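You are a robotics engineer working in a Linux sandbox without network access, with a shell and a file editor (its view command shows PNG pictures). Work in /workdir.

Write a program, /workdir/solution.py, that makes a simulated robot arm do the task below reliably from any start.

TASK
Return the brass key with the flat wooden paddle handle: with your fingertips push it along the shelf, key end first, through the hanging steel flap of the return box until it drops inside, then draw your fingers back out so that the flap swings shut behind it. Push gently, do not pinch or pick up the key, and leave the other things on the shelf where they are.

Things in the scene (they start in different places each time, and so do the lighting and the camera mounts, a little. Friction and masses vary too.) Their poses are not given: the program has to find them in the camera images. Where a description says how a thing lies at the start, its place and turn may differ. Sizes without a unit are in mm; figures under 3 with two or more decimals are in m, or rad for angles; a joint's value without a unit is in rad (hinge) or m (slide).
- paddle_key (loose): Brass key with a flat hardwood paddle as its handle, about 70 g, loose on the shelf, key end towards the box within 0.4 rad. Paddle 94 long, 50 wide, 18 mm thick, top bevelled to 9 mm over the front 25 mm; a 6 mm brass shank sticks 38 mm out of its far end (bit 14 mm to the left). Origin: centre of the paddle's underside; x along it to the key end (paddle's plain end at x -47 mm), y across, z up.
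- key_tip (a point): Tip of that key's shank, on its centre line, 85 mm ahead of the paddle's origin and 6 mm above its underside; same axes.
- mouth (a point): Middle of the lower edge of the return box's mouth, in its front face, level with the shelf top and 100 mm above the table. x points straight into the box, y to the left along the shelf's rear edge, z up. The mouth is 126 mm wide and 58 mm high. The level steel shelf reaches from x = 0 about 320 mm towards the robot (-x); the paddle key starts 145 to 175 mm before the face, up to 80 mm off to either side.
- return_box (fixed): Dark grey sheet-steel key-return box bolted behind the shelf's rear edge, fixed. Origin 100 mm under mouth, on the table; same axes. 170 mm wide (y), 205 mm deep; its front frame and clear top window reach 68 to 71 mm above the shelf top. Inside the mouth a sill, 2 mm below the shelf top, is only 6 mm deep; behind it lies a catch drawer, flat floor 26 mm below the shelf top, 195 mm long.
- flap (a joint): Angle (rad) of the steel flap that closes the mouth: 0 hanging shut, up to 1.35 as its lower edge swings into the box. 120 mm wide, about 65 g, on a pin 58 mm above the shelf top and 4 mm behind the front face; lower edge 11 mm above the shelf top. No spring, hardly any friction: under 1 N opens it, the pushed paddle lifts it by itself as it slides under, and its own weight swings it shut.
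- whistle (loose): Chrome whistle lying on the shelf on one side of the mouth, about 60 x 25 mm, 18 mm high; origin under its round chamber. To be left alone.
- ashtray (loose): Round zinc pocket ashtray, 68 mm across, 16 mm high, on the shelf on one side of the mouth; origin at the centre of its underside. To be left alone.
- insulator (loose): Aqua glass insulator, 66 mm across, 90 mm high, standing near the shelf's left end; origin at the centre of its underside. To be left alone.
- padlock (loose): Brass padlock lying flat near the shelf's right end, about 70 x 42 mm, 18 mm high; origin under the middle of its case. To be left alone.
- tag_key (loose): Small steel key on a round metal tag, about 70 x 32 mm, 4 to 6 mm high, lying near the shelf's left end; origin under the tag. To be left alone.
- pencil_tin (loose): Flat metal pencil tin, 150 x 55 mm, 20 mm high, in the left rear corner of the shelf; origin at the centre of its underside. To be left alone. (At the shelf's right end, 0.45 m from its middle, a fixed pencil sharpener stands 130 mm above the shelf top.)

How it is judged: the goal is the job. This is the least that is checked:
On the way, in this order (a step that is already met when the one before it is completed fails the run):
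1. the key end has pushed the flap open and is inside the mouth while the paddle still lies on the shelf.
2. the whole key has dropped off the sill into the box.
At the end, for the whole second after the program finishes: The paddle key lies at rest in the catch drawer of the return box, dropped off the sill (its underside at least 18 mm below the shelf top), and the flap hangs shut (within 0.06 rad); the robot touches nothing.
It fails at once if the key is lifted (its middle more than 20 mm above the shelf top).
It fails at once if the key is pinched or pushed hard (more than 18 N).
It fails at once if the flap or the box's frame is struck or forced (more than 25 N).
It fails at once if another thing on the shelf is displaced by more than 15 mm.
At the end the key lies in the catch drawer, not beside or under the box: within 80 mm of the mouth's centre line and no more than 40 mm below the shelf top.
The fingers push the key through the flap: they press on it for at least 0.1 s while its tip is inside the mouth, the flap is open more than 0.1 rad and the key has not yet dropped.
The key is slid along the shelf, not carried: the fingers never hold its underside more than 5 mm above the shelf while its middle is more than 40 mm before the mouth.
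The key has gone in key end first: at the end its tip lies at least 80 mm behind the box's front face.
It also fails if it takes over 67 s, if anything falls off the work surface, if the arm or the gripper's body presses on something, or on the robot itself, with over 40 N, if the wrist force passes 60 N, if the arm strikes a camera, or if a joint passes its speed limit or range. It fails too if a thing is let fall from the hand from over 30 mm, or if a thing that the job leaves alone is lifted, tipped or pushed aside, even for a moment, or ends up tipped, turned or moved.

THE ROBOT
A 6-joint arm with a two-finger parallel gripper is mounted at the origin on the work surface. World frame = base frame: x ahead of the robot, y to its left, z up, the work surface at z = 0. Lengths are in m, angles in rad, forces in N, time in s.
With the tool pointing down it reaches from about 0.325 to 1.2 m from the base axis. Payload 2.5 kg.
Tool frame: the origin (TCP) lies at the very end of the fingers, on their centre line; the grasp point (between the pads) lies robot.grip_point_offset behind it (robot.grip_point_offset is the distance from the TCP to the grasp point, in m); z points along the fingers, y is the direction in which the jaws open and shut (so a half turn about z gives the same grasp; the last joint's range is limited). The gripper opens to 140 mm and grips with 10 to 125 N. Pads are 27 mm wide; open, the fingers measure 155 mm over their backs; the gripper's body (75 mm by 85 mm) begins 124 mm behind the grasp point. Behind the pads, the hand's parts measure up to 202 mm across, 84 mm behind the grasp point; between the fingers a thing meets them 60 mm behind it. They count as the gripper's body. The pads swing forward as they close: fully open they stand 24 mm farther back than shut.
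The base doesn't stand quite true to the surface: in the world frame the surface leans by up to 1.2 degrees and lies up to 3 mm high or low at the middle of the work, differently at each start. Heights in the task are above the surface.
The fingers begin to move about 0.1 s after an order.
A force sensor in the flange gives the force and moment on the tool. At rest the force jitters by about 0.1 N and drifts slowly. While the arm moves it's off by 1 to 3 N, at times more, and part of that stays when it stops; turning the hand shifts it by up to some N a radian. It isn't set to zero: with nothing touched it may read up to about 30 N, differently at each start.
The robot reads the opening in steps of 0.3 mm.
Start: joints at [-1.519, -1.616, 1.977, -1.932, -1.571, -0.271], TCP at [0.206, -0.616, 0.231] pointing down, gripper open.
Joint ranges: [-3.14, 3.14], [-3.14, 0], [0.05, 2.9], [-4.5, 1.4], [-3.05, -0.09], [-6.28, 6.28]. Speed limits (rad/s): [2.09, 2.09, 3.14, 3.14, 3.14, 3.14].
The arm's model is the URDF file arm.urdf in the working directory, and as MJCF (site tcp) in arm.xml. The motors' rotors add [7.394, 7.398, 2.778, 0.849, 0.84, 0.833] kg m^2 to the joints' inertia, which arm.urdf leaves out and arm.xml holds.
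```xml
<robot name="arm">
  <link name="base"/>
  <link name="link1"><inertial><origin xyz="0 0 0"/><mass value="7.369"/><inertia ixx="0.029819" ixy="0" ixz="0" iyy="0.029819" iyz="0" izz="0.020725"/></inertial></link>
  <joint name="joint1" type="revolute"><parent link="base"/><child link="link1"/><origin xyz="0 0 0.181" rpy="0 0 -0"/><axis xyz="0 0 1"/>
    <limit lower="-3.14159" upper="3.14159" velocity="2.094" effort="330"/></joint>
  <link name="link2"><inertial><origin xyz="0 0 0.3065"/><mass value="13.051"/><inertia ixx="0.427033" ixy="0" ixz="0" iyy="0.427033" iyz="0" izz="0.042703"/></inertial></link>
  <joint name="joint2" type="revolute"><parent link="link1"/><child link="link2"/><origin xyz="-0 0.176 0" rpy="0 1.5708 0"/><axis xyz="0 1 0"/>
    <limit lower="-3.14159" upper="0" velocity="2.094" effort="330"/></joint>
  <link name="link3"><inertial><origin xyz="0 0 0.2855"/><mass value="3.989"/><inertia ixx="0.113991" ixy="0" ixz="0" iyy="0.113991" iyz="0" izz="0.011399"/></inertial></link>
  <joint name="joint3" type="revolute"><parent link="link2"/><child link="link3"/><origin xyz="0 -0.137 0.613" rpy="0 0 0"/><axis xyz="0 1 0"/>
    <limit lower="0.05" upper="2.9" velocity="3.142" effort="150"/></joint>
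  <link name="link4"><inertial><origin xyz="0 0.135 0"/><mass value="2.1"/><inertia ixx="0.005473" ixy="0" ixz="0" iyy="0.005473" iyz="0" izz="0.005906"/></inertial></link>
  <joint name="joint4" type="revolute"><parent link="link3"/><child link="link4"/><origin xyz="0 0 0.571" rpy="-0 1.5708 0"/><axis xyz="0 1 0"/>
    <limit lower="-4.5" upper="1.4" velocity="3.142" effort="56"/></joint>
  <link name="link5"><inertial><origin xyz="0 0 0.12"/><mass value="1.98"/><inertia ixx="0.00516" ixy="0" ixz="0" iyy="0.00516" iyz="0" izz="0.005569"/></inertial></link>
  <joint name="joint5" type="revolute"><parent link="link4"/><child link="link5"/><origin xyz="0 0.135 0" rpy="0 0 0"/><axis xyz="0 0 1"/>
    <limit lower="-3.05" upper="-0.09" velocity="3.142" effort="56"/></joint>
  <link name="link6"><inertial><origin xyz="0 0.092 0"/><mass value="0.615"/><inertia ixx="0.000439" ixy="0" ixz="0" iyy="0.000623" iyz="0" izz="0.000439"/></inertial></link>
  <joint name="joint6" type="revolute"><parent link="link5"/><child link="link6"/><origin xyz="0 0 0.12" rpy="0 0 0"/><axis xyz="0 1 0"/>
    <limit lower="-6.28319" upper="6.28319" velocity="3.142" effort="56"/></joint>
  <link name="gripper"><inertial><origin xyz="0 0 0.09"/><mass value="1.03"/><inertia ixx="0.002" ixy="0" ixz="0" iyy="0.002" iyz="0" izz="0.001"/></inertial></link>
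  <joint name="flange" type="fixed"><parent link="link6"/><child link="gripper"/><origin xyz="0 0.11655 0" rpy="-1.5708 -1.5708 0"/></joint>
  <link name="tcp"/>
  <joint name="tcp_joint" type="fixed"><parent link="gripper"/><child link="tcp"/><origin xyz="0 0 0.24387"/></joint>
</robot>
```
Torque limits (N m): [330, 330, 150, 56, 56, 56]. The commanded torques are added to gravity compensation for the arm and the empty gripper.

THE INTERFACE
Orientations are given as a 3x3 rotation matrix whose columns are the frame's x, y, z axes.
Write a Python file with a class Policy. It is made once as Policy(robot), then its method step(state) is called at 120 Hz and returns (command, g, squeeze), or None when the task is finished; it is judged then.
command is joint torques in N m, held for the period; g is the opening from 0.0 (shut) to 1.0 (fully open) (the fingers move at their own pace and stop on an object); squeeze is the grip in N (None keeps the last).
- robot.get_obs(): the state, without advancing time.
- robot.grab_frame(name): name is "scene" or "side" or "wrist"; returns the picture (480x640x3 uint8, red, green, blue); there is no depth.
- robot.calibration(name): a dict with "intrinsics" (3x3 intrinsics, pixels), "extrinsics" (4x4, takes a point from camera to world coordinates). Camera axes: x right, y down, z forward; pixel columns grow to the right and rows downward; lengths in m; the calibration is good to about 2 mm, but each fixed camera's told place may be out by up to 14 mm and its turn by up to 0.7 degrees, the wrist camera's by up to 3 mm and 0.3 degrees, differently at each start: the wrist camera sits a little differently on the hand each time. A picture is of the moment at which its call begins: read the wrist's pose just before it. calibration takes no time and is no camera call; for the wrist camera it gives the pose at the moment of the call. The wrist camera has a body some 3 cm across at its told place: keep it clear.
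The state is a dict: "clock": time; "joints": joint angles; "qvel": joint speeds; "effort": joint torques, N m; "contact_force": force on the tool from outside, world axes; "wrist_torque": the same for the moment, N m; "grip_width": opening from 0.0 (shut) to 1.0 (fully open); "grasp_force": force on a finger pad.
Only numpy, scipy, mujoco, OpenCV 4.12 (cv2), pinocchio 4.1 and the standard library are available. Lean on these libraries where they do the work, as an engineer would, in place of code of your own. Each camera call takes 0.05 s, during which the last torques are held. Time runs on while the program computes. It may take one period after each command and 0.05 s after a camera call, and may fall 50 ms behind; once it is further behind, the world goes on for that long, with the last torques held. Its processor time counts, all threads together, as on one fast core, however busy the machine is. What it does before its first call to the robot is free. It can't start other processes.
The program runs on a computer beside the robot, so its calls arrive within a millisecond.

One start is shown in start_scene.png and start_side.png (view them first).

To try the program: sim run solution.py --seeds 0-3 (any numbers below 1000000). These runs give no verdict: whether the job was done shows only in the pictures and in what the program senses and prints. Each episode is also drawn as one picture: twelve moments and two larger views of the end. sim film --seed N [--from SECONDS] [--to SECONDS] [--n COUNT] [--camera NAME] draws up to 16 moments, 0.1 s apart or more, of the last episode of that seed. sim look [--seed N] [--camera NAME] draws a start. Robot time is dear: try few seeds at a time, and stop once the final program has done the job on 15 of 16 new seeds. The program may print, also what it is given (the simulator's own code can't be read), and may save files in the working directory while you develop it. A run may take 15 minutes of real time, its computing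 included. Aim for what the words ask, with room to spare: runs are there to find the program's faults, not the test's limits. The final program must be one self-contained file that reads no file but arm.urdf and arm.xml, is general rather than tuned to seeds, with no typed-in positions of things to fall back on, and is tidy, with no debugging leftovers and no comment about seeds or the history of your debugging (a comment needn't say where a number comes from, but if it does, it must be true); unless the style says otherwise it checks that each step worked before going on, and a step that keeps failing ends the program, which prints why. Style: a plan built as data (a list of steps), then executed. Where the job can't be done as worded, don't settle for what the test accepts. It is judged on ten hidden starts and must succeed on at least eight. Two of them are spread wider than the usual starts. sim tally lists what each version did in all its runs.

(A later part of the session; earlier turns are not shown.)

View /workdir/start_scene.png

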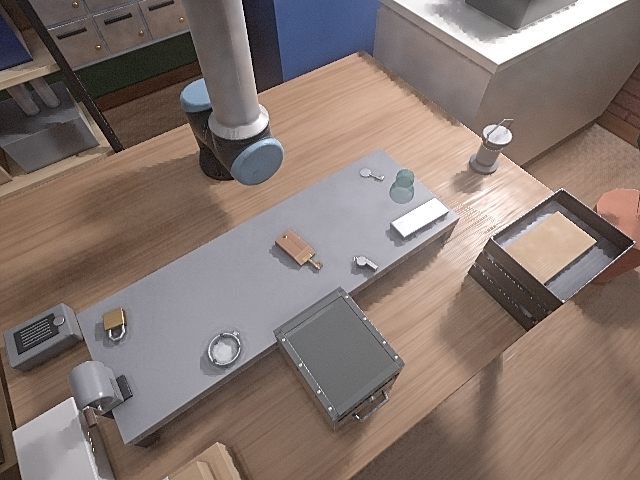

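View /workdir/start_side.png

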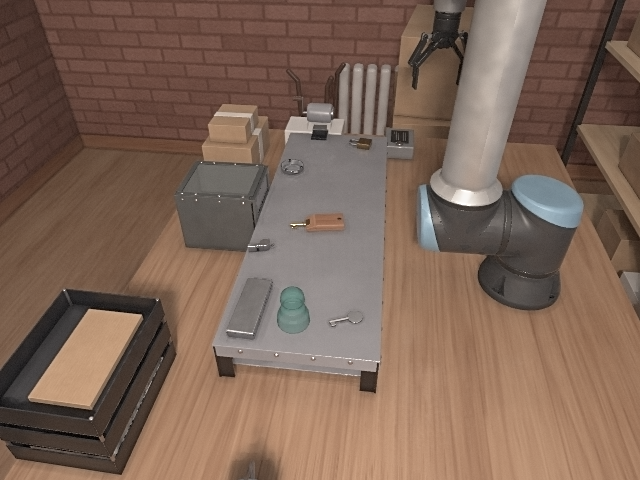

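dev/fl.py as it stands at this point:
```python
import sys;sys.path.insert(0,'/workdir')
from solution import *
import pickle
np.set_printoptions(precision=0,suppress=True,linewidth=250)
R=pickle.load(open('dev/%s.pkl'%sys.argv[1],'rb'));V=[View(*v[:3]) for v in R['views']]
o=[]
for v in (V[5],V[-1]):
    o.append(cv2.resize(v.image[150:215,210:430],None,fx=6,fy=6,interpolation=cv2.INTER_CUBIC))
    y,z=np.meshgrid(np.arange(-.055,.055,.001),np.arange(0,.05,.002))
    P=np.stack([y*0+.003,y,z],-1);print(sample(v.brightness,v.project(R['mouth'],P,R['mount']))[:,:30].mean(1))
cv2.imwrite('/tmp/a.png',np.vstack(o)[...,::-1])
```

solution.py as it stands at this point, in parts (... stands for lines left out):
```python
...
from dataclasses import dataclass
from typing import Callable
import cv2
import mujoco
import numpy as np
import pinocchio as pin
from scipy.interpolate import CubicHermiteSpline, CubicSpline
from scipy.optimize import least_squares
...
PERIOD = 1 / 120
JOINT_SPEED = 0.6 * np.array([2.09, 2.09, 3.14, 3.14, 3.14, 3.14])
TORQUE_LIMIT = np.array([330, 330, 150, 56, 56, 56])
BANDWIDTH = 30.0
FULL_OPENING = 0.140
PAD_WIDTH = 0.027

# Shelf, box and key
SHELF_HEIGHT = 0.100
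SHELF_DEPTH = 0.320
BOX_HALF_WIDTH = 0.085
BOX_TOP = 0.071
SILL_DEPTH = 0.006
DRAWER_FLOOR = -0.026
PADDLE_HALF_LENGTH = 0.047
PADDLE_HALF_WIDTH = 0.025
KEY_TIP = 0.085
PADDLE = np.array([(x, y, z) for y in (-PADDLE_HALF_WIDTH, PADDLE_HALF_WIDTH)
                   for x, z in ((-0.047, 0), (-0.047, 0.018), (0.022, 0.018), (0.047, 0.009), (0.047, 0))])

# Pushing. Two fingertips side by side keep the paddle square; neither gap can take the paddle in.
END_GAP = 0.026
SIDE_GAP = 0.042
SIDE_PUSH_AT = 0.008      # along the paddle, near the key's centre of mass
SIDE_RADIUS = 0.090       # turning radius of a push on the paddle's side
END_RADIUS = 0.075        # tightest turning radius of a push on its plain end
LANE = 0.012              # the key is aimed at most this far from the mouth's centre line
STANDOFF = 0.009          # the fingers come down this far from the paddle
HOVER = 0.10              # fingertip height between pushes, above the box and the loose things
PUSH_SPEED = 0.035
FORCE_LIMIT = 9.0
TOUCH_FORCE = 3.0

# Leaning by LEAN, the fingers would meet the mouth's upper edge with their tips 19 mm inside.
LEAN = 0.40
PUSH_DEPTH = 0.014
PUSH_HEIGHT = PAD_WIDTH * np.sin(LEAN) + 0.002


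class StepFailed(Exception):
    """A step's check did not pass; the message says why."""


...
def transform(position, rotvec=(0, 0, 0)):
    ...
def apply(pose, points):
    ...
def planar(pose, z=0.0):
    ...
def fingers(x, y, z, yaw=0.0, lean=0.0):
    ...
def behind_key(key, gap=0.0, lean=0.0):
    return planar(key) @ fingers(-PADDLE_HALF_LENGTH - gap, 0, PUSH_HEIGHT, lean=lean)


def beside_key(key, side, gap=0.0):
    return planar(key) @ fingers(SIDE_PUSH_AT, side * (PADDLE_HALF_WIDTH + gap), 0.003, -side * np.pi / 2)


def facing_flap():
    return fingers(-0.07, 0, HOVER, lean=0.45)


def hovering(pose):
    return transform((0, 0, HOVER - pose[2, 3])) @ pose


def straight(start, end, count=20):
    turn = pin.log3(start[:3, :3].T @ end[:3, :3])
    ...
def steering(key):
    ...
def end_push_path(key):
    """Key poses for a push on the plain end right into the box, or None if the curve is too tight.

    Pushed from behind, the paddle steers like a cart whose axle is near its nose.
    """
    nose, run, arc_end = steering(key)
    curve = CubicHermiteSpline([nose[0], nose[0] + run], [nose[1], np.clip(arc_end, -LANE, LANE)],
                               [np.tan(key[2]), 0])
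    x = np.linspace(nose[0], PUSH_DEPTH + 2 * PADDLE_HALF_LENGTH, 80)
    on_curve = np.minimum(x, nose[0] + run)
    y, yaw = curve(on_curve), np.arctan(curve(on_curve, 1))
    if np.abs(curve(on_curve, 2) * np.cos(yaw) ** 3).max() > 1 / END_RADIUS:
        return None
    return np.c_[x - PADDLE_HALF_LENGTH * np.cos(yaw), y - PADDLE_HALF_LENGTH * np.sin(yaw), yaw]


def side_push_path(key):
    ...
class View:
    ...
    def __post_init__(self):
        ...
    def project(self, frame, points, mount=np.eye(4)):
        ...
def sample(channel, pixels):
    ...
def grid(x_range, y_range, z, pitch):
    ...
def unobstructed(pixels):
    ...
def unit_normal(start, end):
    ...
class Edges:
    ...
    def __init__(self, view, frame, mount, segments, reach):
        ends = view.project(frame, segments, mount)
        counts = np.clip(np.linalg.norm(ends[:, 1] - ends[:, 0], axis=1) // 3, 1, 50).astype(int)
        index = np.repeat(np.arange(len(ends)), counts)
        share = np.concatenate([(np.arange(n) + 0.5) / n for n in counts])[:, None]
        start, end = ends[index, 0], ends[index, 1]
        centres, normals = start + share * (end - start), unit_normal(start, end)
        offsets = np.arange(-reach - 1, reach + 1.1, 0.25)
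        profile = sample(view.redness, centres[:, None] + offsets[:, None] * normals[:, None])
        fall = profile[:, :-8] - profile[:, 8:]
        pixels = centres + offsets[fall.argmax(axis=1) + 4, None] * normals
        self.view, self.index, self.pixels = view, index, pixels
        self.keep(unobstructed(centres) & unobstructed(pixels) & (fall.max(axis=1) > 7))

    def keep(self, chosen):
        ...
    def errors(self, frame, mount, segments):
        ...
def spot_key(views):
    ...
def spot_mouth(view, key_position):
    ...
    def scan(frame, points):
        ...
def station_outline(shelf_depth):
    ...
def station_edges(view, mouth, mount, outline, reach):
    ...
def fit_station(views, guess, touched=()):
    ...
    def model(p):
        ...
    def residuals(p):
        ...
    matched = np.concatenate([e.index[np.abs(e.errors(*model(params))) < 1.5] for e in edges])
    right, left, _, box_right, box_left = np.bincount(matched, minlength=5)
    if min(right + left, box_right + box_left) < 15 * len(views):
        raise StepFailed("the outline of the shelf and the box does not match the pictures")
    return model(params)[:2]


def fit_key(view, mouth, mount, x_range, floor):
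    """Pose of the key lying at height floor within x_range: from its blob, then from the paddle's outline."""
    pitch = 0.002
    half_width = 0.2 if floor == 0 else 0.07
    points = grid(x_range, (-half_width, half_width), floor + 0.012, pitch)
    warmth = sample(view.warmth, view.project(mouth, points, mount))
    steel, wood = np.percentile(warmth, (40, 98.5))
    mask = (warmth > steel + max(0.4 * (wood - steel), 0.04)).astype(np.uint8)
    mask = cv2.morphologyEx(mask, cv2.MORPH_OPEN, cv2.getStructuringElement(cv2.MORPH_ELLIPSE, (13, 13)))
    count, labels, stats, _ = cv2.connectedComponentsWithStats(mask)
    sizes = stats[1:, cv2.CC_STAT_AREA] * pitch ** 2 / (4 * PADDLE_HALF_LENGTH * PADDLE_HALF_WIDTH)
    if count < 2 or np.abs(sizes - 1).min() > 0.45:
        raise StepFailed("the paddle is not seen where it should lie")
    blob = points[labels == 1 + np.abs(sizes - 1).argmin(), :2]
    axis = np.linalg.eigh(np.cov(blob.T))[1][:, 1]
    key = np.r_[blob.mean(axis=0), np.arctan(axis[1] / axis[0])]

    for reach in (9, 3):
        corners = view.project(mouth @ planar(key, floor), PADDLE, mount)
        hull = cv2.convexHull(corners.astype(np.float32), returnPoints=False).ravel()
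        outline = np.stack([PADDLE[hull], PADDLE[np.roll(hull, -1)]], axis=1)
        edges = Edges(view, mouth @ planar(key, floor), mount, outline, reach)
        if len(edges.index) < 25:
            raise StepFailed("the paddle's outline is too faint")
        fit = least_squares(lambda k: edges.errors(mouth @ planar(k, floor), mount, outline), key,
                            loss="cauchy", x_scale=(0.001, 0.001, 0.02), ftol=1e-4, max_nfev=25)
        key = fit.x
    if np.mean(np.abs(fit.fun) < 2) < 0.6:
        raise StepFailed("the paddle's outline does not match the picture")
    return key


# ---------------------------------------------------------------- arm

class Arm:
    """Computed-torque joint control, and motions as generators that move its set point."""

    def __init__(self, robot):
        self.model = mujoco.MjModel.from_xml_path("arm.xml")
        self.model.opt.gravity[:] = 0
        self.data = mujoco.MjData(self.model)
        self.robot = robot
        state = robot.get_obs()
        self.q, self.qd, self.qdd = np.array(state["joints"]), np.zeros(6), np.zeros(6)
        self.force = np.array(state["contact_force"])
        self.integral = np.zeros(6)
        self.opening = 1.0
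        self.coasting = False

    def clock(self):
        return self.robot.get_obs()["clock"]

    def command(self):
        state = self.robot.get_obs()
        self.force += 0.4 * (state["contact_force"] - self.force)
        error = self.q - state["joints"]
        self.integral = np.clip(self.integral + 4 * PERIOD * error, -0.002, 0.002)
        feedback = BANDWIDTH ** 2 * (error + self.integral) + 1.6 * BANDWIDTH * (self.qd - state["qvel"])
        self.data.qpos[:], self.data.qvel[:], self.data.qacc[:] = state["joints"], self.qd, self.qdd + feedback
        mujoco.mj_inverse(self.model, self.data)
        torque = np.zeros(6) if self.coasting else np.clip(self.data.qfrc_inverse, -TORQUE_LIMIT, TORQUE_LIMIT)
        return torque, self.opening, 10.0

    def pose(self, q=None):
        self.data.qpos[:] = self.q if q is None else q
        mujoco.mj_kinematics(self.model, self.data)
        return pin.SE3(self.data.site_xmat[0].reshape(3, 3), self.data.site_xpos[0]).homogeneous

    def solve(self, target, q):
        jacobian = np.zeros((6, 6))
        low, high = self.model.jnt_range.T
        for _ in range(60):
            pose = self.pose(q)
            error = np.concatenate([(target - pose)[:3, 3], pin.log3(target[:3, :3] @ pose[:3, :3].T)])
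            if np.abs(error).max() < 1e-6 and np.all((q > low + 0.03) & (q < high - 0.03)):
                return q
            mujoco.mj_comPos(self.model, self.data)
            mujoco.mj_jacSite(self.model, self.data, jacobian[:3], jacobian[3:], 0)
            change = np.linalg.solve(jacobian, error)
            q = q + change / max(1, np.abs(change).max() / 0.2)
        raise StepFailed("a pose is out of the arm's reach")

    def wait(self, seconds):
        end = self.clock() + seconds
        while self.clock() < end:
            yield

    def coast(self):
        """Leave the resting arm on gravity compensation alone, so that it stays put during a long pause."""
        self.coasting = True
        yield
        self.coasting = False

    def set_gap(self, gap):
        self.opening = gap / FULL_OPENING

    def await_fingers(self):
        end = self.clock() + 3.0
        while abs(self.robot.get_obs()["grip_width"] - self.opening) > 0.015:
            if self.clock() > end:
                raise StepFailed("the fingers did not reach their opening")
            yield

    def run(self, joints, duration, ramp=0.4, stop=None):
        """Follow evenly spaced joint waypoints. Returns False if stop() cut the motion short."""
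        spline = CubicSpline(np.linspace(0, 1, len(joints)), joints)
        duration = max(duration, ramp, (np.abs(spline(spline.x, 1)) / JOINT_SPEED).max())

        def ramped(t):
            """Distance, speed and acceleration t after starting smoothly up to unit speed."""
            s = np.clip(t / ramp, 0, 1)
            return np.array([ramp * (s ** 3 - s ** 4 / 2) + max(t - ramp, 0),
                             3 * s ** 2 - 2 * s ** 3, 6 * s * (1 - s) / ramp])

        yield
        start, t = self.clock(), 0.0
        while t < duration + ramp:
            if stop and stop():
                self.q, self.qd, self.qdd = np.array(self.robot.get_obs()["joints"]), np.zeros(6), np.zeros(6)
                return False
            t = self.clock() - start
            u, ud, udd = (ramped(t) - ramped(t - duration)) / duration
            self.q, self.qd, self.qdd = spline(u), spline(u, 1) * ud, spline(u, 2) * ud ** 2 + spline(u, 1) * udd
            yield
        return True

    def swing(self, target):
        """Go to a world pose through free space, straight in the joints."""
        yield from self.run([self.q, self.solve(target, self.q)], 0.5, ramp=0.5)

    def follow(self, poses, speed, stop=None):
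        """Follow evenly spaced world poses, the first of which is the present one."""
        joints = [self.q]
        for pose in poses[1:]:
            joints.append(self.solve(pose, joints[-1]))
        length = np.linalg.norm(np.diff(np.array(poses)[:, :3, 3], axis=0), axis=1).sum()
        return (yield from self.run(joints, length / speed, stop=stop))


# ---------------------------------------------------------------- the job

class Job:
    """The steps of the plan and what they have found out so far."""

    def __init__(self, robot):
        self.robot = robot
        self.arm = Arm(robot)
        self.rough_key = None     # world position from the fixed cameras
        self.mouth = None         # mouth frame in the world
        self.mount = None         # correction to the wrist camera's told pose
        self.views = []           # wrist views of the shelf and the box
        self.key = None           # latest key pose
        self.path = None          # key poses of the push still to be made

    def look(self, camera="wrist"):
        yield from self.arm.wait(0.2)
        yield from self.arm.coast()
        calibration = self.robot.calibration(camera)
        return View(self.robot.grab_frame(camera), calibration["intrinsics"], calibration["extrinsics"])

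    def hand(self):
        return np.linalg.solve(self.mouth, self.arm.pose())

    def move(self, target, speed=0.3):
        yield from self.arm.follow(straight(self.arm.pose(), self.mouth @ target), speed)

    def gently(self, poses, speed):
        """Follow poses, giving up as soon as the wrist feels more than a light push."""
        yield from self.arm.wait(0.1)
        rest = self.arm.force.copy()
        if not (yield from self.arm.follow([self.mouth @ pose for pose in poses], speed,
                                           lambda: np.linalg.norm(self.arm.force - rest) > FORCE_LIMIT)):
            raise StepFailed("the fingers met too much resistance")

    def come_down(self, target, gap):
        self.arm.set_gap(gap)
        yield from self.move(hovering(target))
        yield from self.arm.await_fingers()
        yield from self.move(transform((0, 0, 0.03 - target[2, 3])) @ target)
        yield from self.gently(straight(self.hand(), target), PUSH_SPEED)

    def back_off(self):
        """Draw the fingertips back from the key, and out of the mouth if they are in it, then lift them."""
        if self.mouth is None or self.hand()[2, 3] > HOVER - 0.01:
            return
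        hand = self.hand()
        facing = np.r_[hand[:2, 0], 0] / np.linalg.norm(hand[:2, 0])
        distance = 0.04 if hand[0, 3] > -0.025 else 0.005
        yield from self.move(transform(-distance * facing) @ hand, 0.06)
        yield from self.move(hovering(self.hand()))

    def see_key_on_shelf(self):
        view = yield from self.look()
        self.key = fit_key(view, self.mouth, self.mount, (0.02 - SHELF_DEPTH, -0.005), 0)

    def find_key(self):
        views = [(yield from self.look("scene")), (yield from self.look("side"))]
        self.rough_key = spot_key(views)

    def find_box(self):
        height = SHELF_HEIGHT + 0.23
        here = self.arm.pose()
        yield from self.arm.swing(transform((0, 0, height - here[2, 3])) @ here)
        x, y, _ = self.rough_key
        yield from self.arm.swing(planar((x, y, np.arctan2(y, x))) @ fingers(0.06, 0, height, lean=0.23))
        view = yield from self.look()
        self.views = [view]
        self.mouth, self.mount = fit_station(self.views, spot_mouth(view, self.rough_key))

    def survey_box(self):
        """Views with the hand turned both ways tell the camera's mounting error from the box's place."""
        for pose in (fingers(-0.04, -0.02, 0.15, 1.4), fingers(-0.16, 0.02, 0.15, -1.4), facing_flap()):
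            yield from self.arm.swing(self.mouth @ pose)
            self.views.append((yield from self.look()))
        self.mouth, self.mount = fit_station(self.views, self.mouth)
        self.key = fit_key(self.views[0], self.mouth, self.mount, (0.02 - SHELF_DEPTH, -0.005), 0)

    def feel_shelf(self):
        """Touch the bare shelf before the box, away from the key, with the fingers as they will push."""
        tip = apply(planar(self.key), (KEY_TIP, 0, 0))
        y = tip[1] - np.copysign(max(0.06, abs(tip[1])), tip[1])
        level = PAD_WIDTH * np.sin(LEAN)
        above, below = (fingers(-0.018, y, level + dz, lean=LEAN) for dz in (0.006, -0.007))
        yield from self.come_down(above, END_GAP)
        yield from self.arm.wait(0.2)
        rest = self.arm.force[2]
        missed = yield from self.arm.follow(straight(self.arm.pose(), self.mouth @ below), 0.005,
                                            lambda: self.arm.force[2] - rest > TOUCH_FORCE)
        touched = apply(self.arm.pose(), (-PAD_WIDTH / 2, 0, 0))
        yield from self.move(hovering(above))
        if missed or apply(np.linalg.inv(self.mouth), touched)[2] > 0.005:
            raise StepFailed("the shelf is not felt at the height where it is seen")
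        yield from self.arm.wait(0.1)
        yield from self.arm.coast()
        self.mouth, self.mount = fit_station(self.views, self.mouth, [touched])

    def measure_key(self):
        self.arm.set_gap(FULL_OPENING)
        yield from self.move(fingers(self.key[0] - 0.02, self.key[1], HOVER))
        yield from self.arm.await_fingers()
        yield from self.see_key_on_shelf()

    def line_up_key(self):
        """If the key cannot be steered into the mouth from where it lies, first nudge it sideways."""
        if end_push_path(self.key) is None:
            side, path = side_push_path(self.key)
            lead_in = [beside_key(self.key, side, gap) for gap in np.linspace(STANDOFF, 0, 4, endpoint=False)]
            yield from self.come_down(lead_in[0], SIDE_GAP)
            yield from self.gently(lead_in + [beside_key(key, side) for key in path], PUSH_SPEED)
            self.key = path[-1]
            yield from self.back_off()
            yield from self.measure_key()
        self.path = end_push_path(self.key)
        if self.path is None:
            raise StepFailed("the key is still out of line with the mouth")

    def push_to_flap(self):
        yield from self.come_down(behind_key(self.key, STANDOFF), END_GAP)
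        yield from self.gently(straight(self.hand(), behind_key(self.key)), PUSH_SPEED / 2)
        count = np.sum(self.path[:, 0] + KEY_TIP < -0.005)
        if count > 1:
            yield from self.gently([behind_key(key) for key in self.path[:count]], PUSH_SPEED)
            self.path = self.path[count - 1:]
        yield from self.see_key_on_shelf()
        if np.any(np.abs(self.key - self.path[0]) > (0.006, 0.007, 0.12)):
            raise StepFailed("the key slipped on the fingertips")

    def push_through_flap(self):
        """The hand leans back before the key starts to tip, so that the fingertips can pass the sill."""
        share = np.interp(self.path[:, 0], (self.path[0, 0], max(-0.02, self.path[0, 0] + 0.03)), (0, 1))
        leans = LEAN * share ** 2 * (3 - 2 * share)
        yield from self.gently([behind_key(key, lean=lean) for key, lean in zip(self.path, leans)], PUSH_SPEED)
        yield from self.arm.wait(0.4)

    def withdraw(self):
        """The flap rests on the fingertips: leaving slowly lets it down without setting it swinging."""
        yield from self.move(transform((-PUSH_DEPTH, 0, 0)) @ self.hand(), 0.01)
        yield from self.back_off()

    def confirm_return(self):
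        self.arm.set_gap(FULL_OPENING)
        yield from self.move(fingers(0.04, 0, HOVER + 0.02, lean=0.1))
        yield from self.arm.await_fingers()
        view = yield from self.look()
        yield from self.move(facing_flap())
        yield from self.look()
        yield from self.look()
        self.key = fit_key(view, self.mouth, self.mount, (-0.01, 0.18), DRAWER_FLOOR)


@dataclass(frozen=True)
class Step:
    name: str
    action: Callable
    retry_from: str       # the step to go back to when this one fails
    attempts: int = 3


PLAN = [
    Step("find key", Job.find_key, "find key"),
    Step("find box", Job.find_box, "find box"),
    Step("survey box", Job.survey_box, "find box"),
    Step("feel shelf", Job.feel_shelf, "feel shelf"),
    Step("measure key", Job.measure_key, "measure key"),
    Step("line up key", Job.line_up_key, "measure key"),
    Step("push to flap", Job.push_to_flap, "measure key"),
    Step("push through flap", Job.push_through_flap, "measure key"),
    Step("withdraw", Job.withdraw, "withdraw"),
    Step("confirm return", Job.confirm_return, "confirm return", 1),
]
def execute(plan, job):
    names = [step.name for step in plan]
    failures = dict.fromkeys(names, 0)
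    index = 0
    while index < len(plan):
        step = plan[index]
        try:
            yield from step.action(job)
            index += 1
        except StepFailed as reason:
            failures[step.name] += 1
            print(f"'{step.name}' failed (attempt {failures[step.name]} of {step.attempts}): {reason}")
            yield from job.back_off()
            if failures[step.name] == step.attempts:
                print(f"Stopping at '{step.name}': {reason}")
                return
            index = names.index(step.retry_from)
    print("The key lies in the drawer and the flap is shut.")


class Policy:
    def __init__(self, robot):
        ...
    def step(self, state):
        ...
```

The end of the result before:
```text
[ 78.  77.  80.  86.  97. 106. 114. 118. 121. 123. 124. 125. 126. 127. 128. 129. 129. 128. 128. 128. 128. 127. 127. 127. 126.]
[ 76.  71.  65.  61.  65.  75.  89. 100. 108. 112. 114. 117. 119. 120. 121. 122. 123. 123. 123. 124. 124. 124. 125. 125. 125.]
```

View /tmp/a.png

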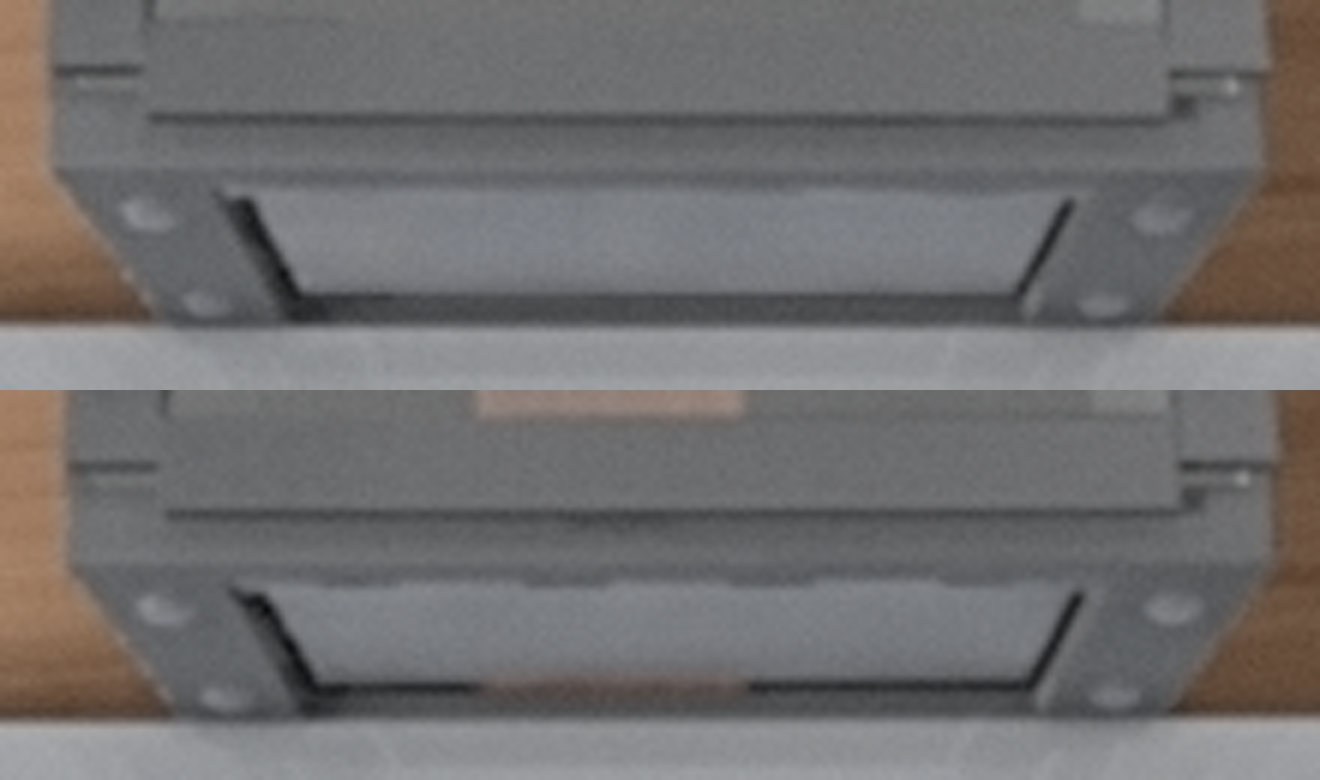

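```bash
cd /workdir; python3 - <<'E'
s=open('solution.py').read()
def rep(a,b):
    global s
    assert a in s,a
    s=s.replace(a,b)
rep('''def facing_flap():
    return fingers(-0.07, 0, HOVER, lean=0.45)


''','')
rep('''        for pose in (fingers(-0.04, -0.02, 0.15, 1.4), fingers(-0.16, 0.02, 0.15, -1.4), facing_flap()):
            yield from self.arm.swing(self.mouth @ pose)
            self.views.append((yield from self.look()))
''','''        for pose in (fingers(-0.04, -0.02, 0.15, yaw=1.4), fingers(-0.16, 0.02, 0.15, yaw=-1.4),
                     fingers(-0.07, 0, HOVER, lean=0.45)):
            yield from self.arm.swing(self.mouth @ pose)
            self.views.append((yield from self.look()))
        self.shut_flap = self.arm.pose(), self.views[-1]
''')
rep('''        self.key = None  ''','''        self.shut_flap = None     # a tool pose facing the flap, and the view of the shut flap from there
        self.key = None  ''')
rep("PUSH_DEPTH = 0.014\n","PUSH_DEPTH = 0.014\n")
rep("HOVER = 0.10 ","BEFORE_TIPPING = -0.060   # x of the paddle's plain end with the flap open and the key still lying flat\nHOVER = 0.10 ")
rep("PUSH_DEPTH + 2 * PADDLE_HALF_LENGTH, 80)","BEFORE_TIPPING + 2 * PADDLE_HALF_LENGTH, 60)")
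rep("on the plain end right into the box","on the plain end through the flap")
a=s.index("    def push_through_flap");b=s.index("    def withdraw")
s=s[:a]+'''    def push_through_flap(self):
        """On the way the hand leans back, so that the fingertips can later reach past the sill."""
        share = np.linspace(0, 1, len(self.path))
        leans = LEAN * share ** 2 * (3 - 2 * share)
        yield from self.gently([behind_key(key, lean=lean) for key, lean in zip(self.path, leans)], PUSH_SPEED)
        self.key = self.path[-1]
        view = yield from self.look()
        right, paddle, left = (
            np.median(sample(view.warmth, view.project(self.mouth @ planar(self.key), patch, self.mount)))
            for patch in (grid((-0.04, -0.01), (y - 0.008, y + 0.008), 0.018, 0.002) for y in (-0.04, 0, 0.04)))
        if paddle < max(right, left) + 0.04:
            raise StepFailed("the paddle is no longer square in front of the fingertips")

    def push_over_sill(self):
        y = np.clip(self.key[1], -2 * LANE, 2 * LANE)
        if not self.fingers_down():
            yield from self.come_down(fingers(BEFORE_TIPPING - STANDOFF, y, PUSH_HEIGHT, lean=LEAN), END_GAP)
        yield from self.gently(straight(self.hand(), fingers(PUSH_DEPTH, y, PUSH_HEIGHT, lean=LEAN)), SILL_SPEED)
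        yield from self.arm.wait(0.4)

'''+s[b:]
rep("FORCE_LIMIT = 9.0","SILL_SPEED = 0.025\nFORCE_LIMIT = 8.0")
rep('''        if self.mouth is None or self.hand()[2, 3] > HOVER - 0.01:
''','''        if not self.fingers_down():
''')
rep('''    def move(self''','''    def fingers_down(self):
        return self.mouth is not None and self.hand()[2, 3] < BOX_TOP

    def move(self''')
a=s.index("        view = yield from self.look()\n        yield from self.move(facing");b=s.index("@dataclass(frozen")
s=s[:a]+'''        from_above = yield from self.look()
        pose, before = self.shut_flap
        yield from self.arm.follow(straight(self.arm.pose(), pose), 0.2)
        after = yield from self.look()
        self.key = fit_key(from_above, self.mouth, self.mount, DRAWER)
        if self.key[0] - PADDLE_HALF_LENGTH < SILL_DEPTH / 2:
            raise StepFailed("the key has not passed the sill")
        if flap_gap(before, after, self.mouth, self.mount) > 0.002:
            raise StepFailed("the flap is not shut")


'''+s[b:]
rep('''def fit_key(view, mouth, mount, x_range, floor):
    """Pose of the key lying at height floor within x_range: from its blob, then from the paddle's outline."""
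    pitch = 0.002
    half_width = 0.2 if floor == 0 else 0.07
    points = grid(x_range, (-half_width, half_width), floor + 0.012, pitch)
''','''def fit_key(view, mouth, mount, surface):
    """Pose of the key lying on a surface: roughly from its patch of colour, then from the paddle's outline."""
    pitch = 0.002
    x_range, y_range, floor = surface
    points = grid(x_range, y_range, floor + 0.012, pitch)
''')
rep("(0.02 - SHELF_DEPTH, -0.005), 0)","SHELF)")
rep("DRAWER_FLOOR = -0.026\n","""FLAP_EDGE_HEIGHT = 0.011
SHELF = (-0.30, -0.005), (-0.20, 0.20), 0.0       # where to look for the key: x range, y range, height
DRAWER = (-0.01, 0.18), (-0.07, 0.07), -0.026
""")
rep('''# ---------------------------------------------------------------- arm''','''def flap_gap(before, after, mouth, mount):
    """How far the flap's lower edge has moved inwards, from the widening of the dark slit beneath it."""
    strip = grid((0.002, 0.014), (-0.055, 0.055), FLAP_EDGE_HEIGHT, 0.0005)
    shut, now = (sample(view.brightness, view.project(mouth, strip, mount)) for view in (before, after))
    return 0.0005 * np.sum(np.mean(now < 0.7 * shut, axis=1) > 0.4)


# ---------------------------------------------------------------- arm''')
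rep('''    Step("withdraw", Job.withdraw, "withdraw"),
    Step("confirm return", Job.confirm_return, "confirm return", 1),''','''    Step("push over sill", Job.push_over_sill, "push over sill"),
    Step("withdraw", Job.withdraw, "confirm return"),
    Step("confirm return", Job.confirm_return, "push over sill", attempts=2),''')
rep("yield from self.move(transform((-PUSH_DEPTH, 0, 0)) @ self.hand(), 0.01)","yield from self.gently(straight(self.hand(), transform((-PUSH_DEPTH, 0, 0)) @ self.hand()), 0.01)")
open('solution.py','w').write(s)
E
cat >> dev/tail.py <<'E'
_fg=flap_gap
def flap_gap(*a):
    r=_fg(*a);print('flap gap',r);return r
E
cat solution.py dev/tail.py > dev/t.py; sim run dev/t.py --seeds 1-4
```

```text
seed 1: ran (36.53 s)
  peaks (forces smoothed over 0.04 s; joint_speed as a share of its limit): {'wrist_N': 4.15, 'joint_speed': 0.6}
  printed:
    mouth [677.3   97.21  97.7 ] [0.07 0.54 3.11] mount [ 0.   -0.   -1.02] [0.04 0.01 0.  ] cpu 0.01
    mouth [677.45  95.49  96.7 ] [0.13 0.98 3.12] mount [ 1.72 -0.91  0.68] [-0.04  0.01  0.02] cpu 0.03
    t 8.7 key [-170.28  -20.14    0.15] exp None
    touch h -0.48
    mouth [677.52  95.4   96.27] [0.13 0.93 3.08] mount [ 1.86 -0.89  1.06] [-0.04 -0.01  0.06] cpu 0.03
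    t 15.3 key [-169.77  -20.08    0.16] exp [-170.28  -20.14    0.15]
    t 22.1 key [-89.69  -6.67   0.06] exp [-90.26  -6.83   0.06]
    t 35.2 key [54.79 -2.32 -0.03] exp [-90.26  -6.83   0.06]
    flap gap 0.0
    The key lies in the drawer and the flap is shut.
    r_94902
seed 2: ran (36.56 s)
  peaks (forces smoothed over 0.04 s; joint_speed as a share of its limit): {'wrist_N': 4.42, 'joint_speed': 0.6}
  printed:
    mouth [675.25  49.68 100.51] [ 0.14  0.05 -4.88] mount [-0.    0.    0.22] [-0.    0.01 -0.  ] cpu 0.01
    mouth [676.33  52.01  99.5 ] [ 0.7  -0.07 -4.65] mount [-0.51 -1.43  0.98] [-0.02 -0.13 -0.18] cpu 0.03
    t 8.7 key [-166.75   25.27   -0.28] exp None
    touch h -0.2
    mouth [676.36  51.97  99.32] [ 0.7  -0.09 -4.67] mount [-0.44 -1.32  1.16] [ 0.   -0.13 -0.16] cpu 0.03
    t 15.3 key [-166.79   25.4    -0.28] exp [-166.75   25.27   -0.28]
    t 22.1 key [-91.57   2.07  -0.11] exp [-91.87   2.21  -0.11]
    t 35.3 key [54.72 -4.93 -0.02] exp [-91.87   2.21  -0.11]
    flap gap 0.001
    The key lies in the drawer and the flap is shut.
    r_91349
seed 3: ran (58.16 s)
  peaks (forces smoothed over 0.04 s; joint_speed as a share of its limit): {'wrist_N': 4.47, 'joint_speed': 0.6}
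  printed:
    mouth [642.85 -34.88 101.8 ] [ 0.44 -0.67  1.02] mount [-0.   0.   0.8] [-0.04  0.04 -0.  ] cpu 0.01
    mouth [643.03 -34.46 100.04] [ 0.33 -0.88  1.1 ] mount [-0.59  0.46  2.31] [ 0.04  0.07 -0.09] cpu 0.03
    t 8.5 key [-153.04  -61.44    0.01] exp None
    touch h -0.82
    mouth [643.18 -34.57  99.34] [ 0.35 -1.01  1.03] mount [-0.47  0.44  2.76] [ 0.04  0.06 -0.02] cpu 0.03
    t 15.2 key [-152.93  -61.28    0.01] exp [-153.04  -61.44    0.01]
    t 24.3 key [-153.27    1.03   -0.  ] exp [-153.29    0.81    0.  ]
    t 30.5 key [-91.04   0.72  -0.  ] exp [-91.45   0.88  -0.  ]
    'confirm return' failed (attempt 1 of 2): the paddle's outline is too faint
    'confirm return' failed (attempt 2 of 2): the paddle's outline is too faint
    Stopping at 'confirm return': the paddle's outline is too faint
    r_91854
seed 4: ran (35.47 s)
  peaks (forces smoothed over 0.04 s; joint_speed as a share of its limit): {'wrist_N': 4.26, 'joint_speed': 0.6}
  printed:
    mouth [682.44 -65.21  98.41] [-0.04  0.17 -4.65] mount [ 0.   -0.   -0.71] [ 0.02 -0.    0.  ] cpu 0.01
    mouth [680.45 -64.9  100.26] [-0.21  0.75 -4.75] mount [-0.43  1.68 -0.63] [0.02 0.01 0.08] cpu 0.03
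    t 8.6 key [-149.07    7.09   -0.02] exp None
    touch h 0.44
    mouth [680.37 -64.86 100.61] [-0.21  0.86 -4.73] mount [-0.46  1.67 -0.79] [0.02 0.01 0.06] cpu 0.03
    t 15.0 key [-148.76    7.47   -0.02] exp [-149.07    7.09   -0.02]
    t 21.1 key [-90.72   6.07  -0.01] exp [-91.24   6.09  -0.01]
    t 34.2 key [54.77  5.85 -0.02] exp [-91.24   6.09  -0.01]
    flap gap 0.0015
    The key lies in the drawer and the flap is shut.
    r_96933
seed 1 drawn, picture: /workdir/pics/film_10_1.png
seed 2 drawn, picture: /workdir/pics/film_10_2.png
seed 3 drawn, picture: /workdir/pics/film_10_3.png
seed 4 drawn, picture: /workdir/pics/film_10_4.png
4 run
```

```bash
cd /workdir; cat > dev/fl.py <<'E'
import sys;sys.path.insert(0,'/workdir')
from solution import *
import pickle
np.set_printoptions(precision=0,suppress=True,linewidth=250)
rows=[]
for n in sys.argv[1:]:
    R=pickle.load(open('dev/%s.pkl'%n,'rb'));V=[View(*v[:3]) for v in R['views']]
    o=[];print(n)
    for v in (V[5],V[-1]):
        o.append(cv2.resize(v.image[165:215,210:430],None,fx=4,fy=4,interpolation=cv2.INTER_CUBIC))
        print(np.median(sample(v.brightness,v.project(R['mouth'],grid((-.002,.014),(-.055,.055),.011,.001),R['mount'])),axis=1))
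    print(V[-2].redness[200:240,270:370:4].mean(0))
    rows.append(np.hstack([np.vstack(o),cv2.resize(V[-2].image[100:300,220:420],None,fx=2,fy=2),V[-3].image[:400,120:520]]))
cv2.imwrite('/tmp/a.png',np.vstack(rows)[...,::-1])
E
python3 dev/fl.py r_94902 r_91349 r_91854 r_96933
```

View /tmp/a.png

```text
r_94902
[94. 95. 98. 94. 86. 81. 81. 81. 82. 82. 82. 83. 83. 83. 82. 82.]
[96. 97. 98. 91. 78. 72. 71. 73. 75. 77. 78. 80. 81. 81. 81. 81.]
[ 0.  0.  1.  1.  1.  1.  2. 18. 43. 46. 46. 45. 46. 47. 47. 46. 45. 45. 42. 17.  3.  3.  3.  2.  2.]
r_91349
[ 65.  60.  61.  69.  86. 101. 110. 115. 118. 120. 121. 122. 123. 124. 124. 123.]
[ 73.  69.  65.  54.  54.  76.  95. 103. 109. 112. 115. 116. 117. 118. 119. 119.]
[-1. -1. -1. -1. -1. -0. -1. -1.  3. 16. 22. 22. 22. 24. 24. 25. 25. 23. 24. 26. 15.  1. -1. -1. -1.]
r_91854
[ 55.  50.  53.  60.  72.  83.  90.  95.  98. 100. 102. 103. 104. 104. 105. 105.]
[ 59.  54.  50.  46.  47.  59.  74.  83.  88.  93.  96.  98.  99. 100. 100. 101.]
[-1. -1. -1. -1. -1. -1. -0.  8. 13. 13. 14. 14. 15. 16. 15. 15. 16. 16. 11.  1. -1. -1. -1. -1. -1.]
r_96933
[ 82.  77.  75.  79.  92. 106. 115. 119. 121. 122. 122. 123. 123. 124. 124. 123.]
[ 82.  78.  72.  61.  60.  75.  93. 101. 106. 110. 113. 115. 117. 118. 119. 119.]
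[-1. -1. -1. -1. -1.  0.  9. 17. 18. 18. 18. 20. 21. 21. 21. 21. 21. 15.  2. -1. -1. -1. -1. -1. -1.]
```

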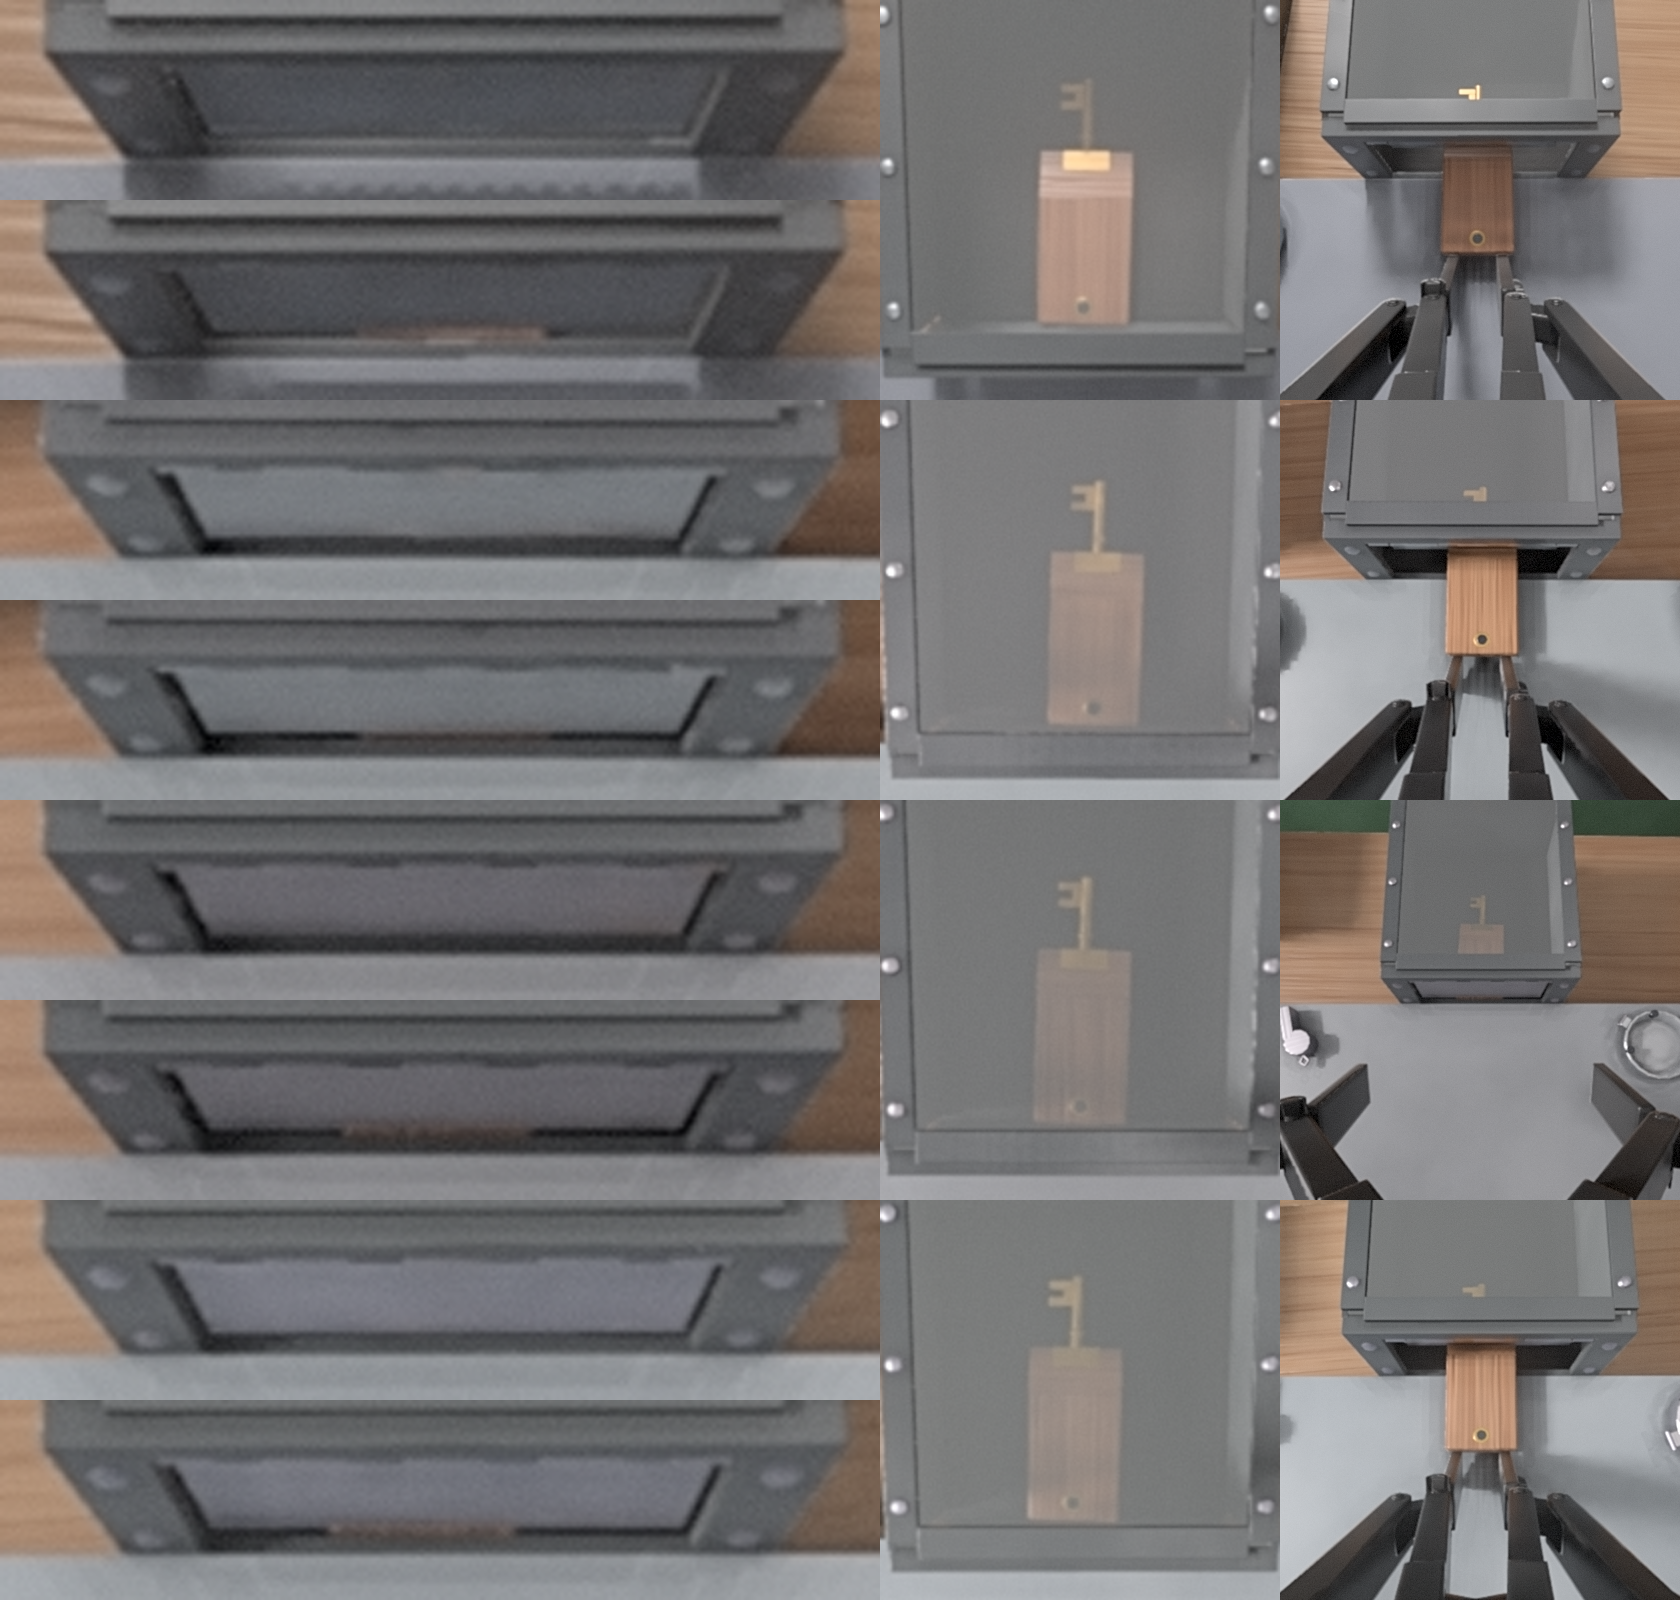

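```bash
cd /workdir; python3 - <<'E'
s=open('solution.py').read()
def rep(a,b):
    global s
    assert a in s,a
    s=s.replace(a,b)
rep('''        self.keep(unobstructed(centres) & unobstructed(pixels) & (fall.max(axis=1) > 7))
''','''        strength = fall.max(axis=1)
        self.keep(unobstructed(centres) & unobstructed(pixels) & (strength > np.clip(np.median(strength) / 2, 2.5, 7)))
''')
rep('''leaving slowly lets it down without setting it swinging."""''','''at this pace it swings just far enough to hang shut."""''')
rep("transform((-PUSH_DEPTH, 0, 0)) @ self.hand()), 0.01)","transform((-2 * PUSH_DEPTH, 0, 0)) @ self.hand()), 0.028)")
rep('''        if self.key[0] - PADDLE_HALF_LENGTH < SILL_DEPTH / 2:
            raise StepFailed("the key has not passed the sill")
''','''        mouth_patch = grid((0.007, 0.012), (self.key[1] - 0.015, self.key[1] + 0.015), FLAP_EDGE_HEIGHT, 0.001)
        wood_in_mouth = self.warmth_at(after, mouth_patch) > self.warmth_at(before, mouth_patch) + 0.15
        if wood_in_mouth or self.key[0] - PADDLE_HALF_LENGTH < SILL_DEPTH / 2:
            raise StepFailed("the key has not dropped off the sill")
''')
a=s.index("        right, paddle, left = (");b=s.index("        if paddle < max")
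s=s[:a]+'''        patches = (grid((-0.04, -0.01), (y - 0.008, y + 0.008), 0.018, 0.002) for y in (-0.04, 0, 0.04))
        right, paddle, left = (self.warmth_at(view, apply(planar(self.key), patch)) for patch in patches)
'''+s[b:]
rep('''    def hand(self):''','''    def warmth_at(self, view, points):
        return np.median(sample(view.warmth, view.project(self.mouth, points, self.mount)))

    def hand(self):''')
rep("if failures[step.name] == step.attempts:","if failures[step.name] == step.attempts or job.arm.clock() > LAST_RETRY:")
rep("PLAN = [","LAST_RETRY = 50.0         # after this many seconds there is no time left to go back\n\nPLAN = [")
open('solution.py','w').write(s)
E
cat >> dev/tail.py <<'E'
def flap_gap(b,a,m,c):
    r=_fg(b,a,m,c);x=np.arange(-.002,.010,.00025);o=[]
    for v in (b,a):
        g=grid((-.002,.010),(-.055,.055),.011,.00025);k=np.abs(g[0,:,1]-REC['job'].key[1])>.028
        p=sample(v.brightness,v.project(m,g,c))[:,k].mean(1);d=np.maximum(np.gradient(p),0)**3;o.append(((d*x).sum()/(d.sum()+1e-9)*1e3,np.ptp(p)))
    print('flap gap',r,'edge mm/contrast',np.ravel(o));return r
E
cat solution.py dev/tail.py > dev/t.py; cp dev/t.py dev/short.py; cat >> dev/short.py <<'E'
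PUSH_DEPTH=0.003
_g=Job.gently
def _w(s):
    global PUSH_DEPTH
    PUSH_DEPTH=0.014
    yield from Job.withdraw(s)
PLAN[-2]=Step("withdraw",_w,"confirm return")
E
sim run dev/short.py --seeds 4; sim run dev/t.py --seeds 5-8
```

```text
seed 4: ran (46.89 s)
  peaks (forces smoothed over 0.04 s; joint_speed as a share of its limit): {'wrist_N': 4.26, 'joint_speed': 0.6}
  printed:
    mouth [682.44 -65.21  98.41] [-0.04  0.17 -4.65] mount [ 0.   -0.   -0.71] [ 0.02 -0.    0.  ] cpu 0.01
    mouth [680.45 -64.9  100.26] [-0.21  0.75 -4.75] mount [-0.43  1.68 -0.63] [0.02 0.01 0.08] cpu 0.04
    t 8.6 key [-149.07    7.09   -0.02] exp None
    touch h 0.44
    mouth [680.37 -64.86 100.61] [-0.21  0.86 -4.73] mount [-0.46  1.67 -0.79] [0.02 0.01 0.06] cpu 0.03
    t 15.0 key [-148.76    7.47   -0.02] exp [-149.07    7.09   -0.02]
    t 21.1 key [-90.72   6.07  -0.01] exp [-91.24   6.09  -0.01]
    t 33.1 key [47.26  5.57 -0.  ] exp [-91.24   6.09  -0.01]
    'confirm return' failed (attempt 1 of 2): the key has not dropped off the sill
    t 45.6 key [54.91  4.53  0.03] exp [-91.24   6.09  -0.01]
    flap gap 0.0015 edge mm/contrast [ 2.12 54.97  3.31 63.23]
    The key lies in the drawer and the flap is shut.
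    r_96933
seed 4 drawn, picture: /workdir/pics/film_11_4.png
1 run
seed 5: ran (46.27 s)
  peaks (forces smoothed over 0.04 s; joint_speed as a share of its limit): {'wrist_N': 4.18, 'joint_speed': 0.6}
  printed:
    mouth [678.08  68.18 100.  ] [ 0.28  0.54 -2.83] mount [-0.  0. -0.] [0.03 0.03 0.  ] cpu 0.02
    mouth [674.45  69.4   99.47] [ 1.1   0.23 -2.52] mount [-0.92  2.96  0.26] [-0.05 -0.05 -0.15] cpu 0.04
    t 8.8 key [-173.86   79.54   -0.21] exp None
    touch h -0.77
    mouth [674.59  69.29  98.79] [ 1.13  0.12 -2.56] mount [-0.74  3.11  0.73] [-0.02 -0.07 -0.1 ] cpu 0.03
    t 15.6 key [-173.79   79.49   -0.21] exp [-173.86   79.54   -0.21]
    t 25.5 key [-181.75   -1.52   -0.  ] exp [-181.63   -1.46   -0.  ]
    t 32.6 key [-90.06  -1.98  -0.  ] exp [-90.22  -1.81  -0.  ]
    t 45.0 key [54.13 -1.41  0.  ] exp [-90.22  -1.81  -0.  ]
    flap gap 0.0015 edge mm/contrast [ 2.17  9.42  3.29 24.21]
    The key lies in the drawer and the flap is shut.
    r_96298
seed 6: ran (36.17 s)
  peaks (forces smoothed over 0.04 s; joint_speed as a share of its limit): {'wrist_N': 4.94, 'joint_speed': 0.6}
  printed:
    mouth [628.31 160.79 102.31] [0.42 0.22 3.94] mount [-0.    0.    1.03] [-0.    0.03 -0.  ] cpu 0.02
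    mouth [627.9  161.93 101.01] [0.3  0.62 3.94] mount [-1.58 -0.43  2.96] [-0.04  0.07  0.  ] cpu 0.04
    t 8.8 key [-160.74   -3.79   -0.28] exp None
    touch h -0.5
    mouth [628.   161.85 100.6 ] [0.32 0.5  3.9 ] mount [-1.56 -0.26  3.17] [-0.02  0.07  0.05] cpu 0.05
    t 15.4 key [-160.38   -3.53   -0.28] exp [-160.74   -3.79   -0.28]
    t 22.3 key [-90.57 -23.08   0.14] exp [-90.88 -23.32   0.15]
    t 34.9 key [ 54.01 -11.78  -0.  ] exp [-90.88 -23.32   0.15]
    flap gap 0.001 edge mm/contrast [ 2.17 77.57  3.06 93.7 ]
    The key lies in the drawer and the flap is shut.
    r_96347
seed 7: ran (35.41 s)
  peaks (forces smoothed over 0.04 s; joint_speed as a share of its limit): {'wrist_N': 4.11, 'joint_speed': 0.6}
  printed:
    mouth [629.48 171.73 104.1 ] [ 0.33 -0.46 -3.01] mount [-0.    0.    1.82] [-0.05 -0.   -0.  ] cpu 0.02
    mouth [629.66 172.7  104.05] [ 1.   -0.42 -2.95] mount [ 0.39 -0.38  2.17] [-0.02 -0.08 -0.03] cpu 0.03
    t 8.8 key [-151.27   -5.24   -0.18] exp None
    touch h -0.12
    mouth [629.62 172.61 103.97] [ 1.   -0.47 -2.98] mount [ 0.58 -0.39  2.13] [-0.03 -0.1  -0.  ] cpu 0.03
    t 15.3 key [-150.74   -4.56   -0.18] exp [-151.27   -5.24   -0.18]
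    t 21.7 key [-89.62 -17.43   0.07] exp [-90.35 -17.63   0.07]
    t 34.1 key [ 59.36 -11.83  -0.02] exp [-90.35 -17.63   0.07]
    flap gap 0.0015 edge mm/contrast [ 2.5  46.61  3.49 63.47]
    The key lies in the drawer and the flap is shut.
    r_91151
seed 8: ran (35.75 s)
  peaks (forces smoothed over 0.04 s; joint_speed as a share of its limit): {'wrist_N': 4.33, 'joint_speed': 0.6}
  printed:
    mouth [623.81  18.41  99.82] [0.16 0.03 3.22] mount [ 0.   -0.   -0.08] [ 0.    0.01 -0.  ] cpu 0.01
    mouth [623.9   18.96  98.15] [-0.09  0.29  3.43] mount [ 0.04 -0.69  2.16] [-0.04 -0.03 -0.25] cpu 0.03
    t 8.6 key [-171.96   -3.03   -0.2 ] exp None
    touch h 0.44
    mouth [623.78  18.97  98.54] [-0.18  0.41  3.47] mount [-0.   -0.76  1.92] [-0.05 -0.03 -0.3 ] cpu 0.03
    t 15.0 key [-171.43   -2.43   -0.2 ] exp [-171.96   -3.03   -0.2 ]
    t 22.0 key [-90.62 -16.63   0.06] exp [-91.23 -16.86   0.06]
    t 34.5 key [ 54.1  -12.05   0.  ] exp [-91.23 -16.86   0.06]
    flap gap 0.0015 edge mm/contrast [ 2.29 49.61  3.3  63.49]
    The key lies in the drawer and the flap is shut.
    r_95684
seed 5 drawn, picture: /workdir/pics/film_15_5.png
seed 6 drawn, picture: /workdir/pics/film_15_6.png
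seed 7 drawn, picture: /workdir/pics/film_15_7.png
seed 8 drawn, picture: /workdir/pics/film_15_8.png
4 run
```

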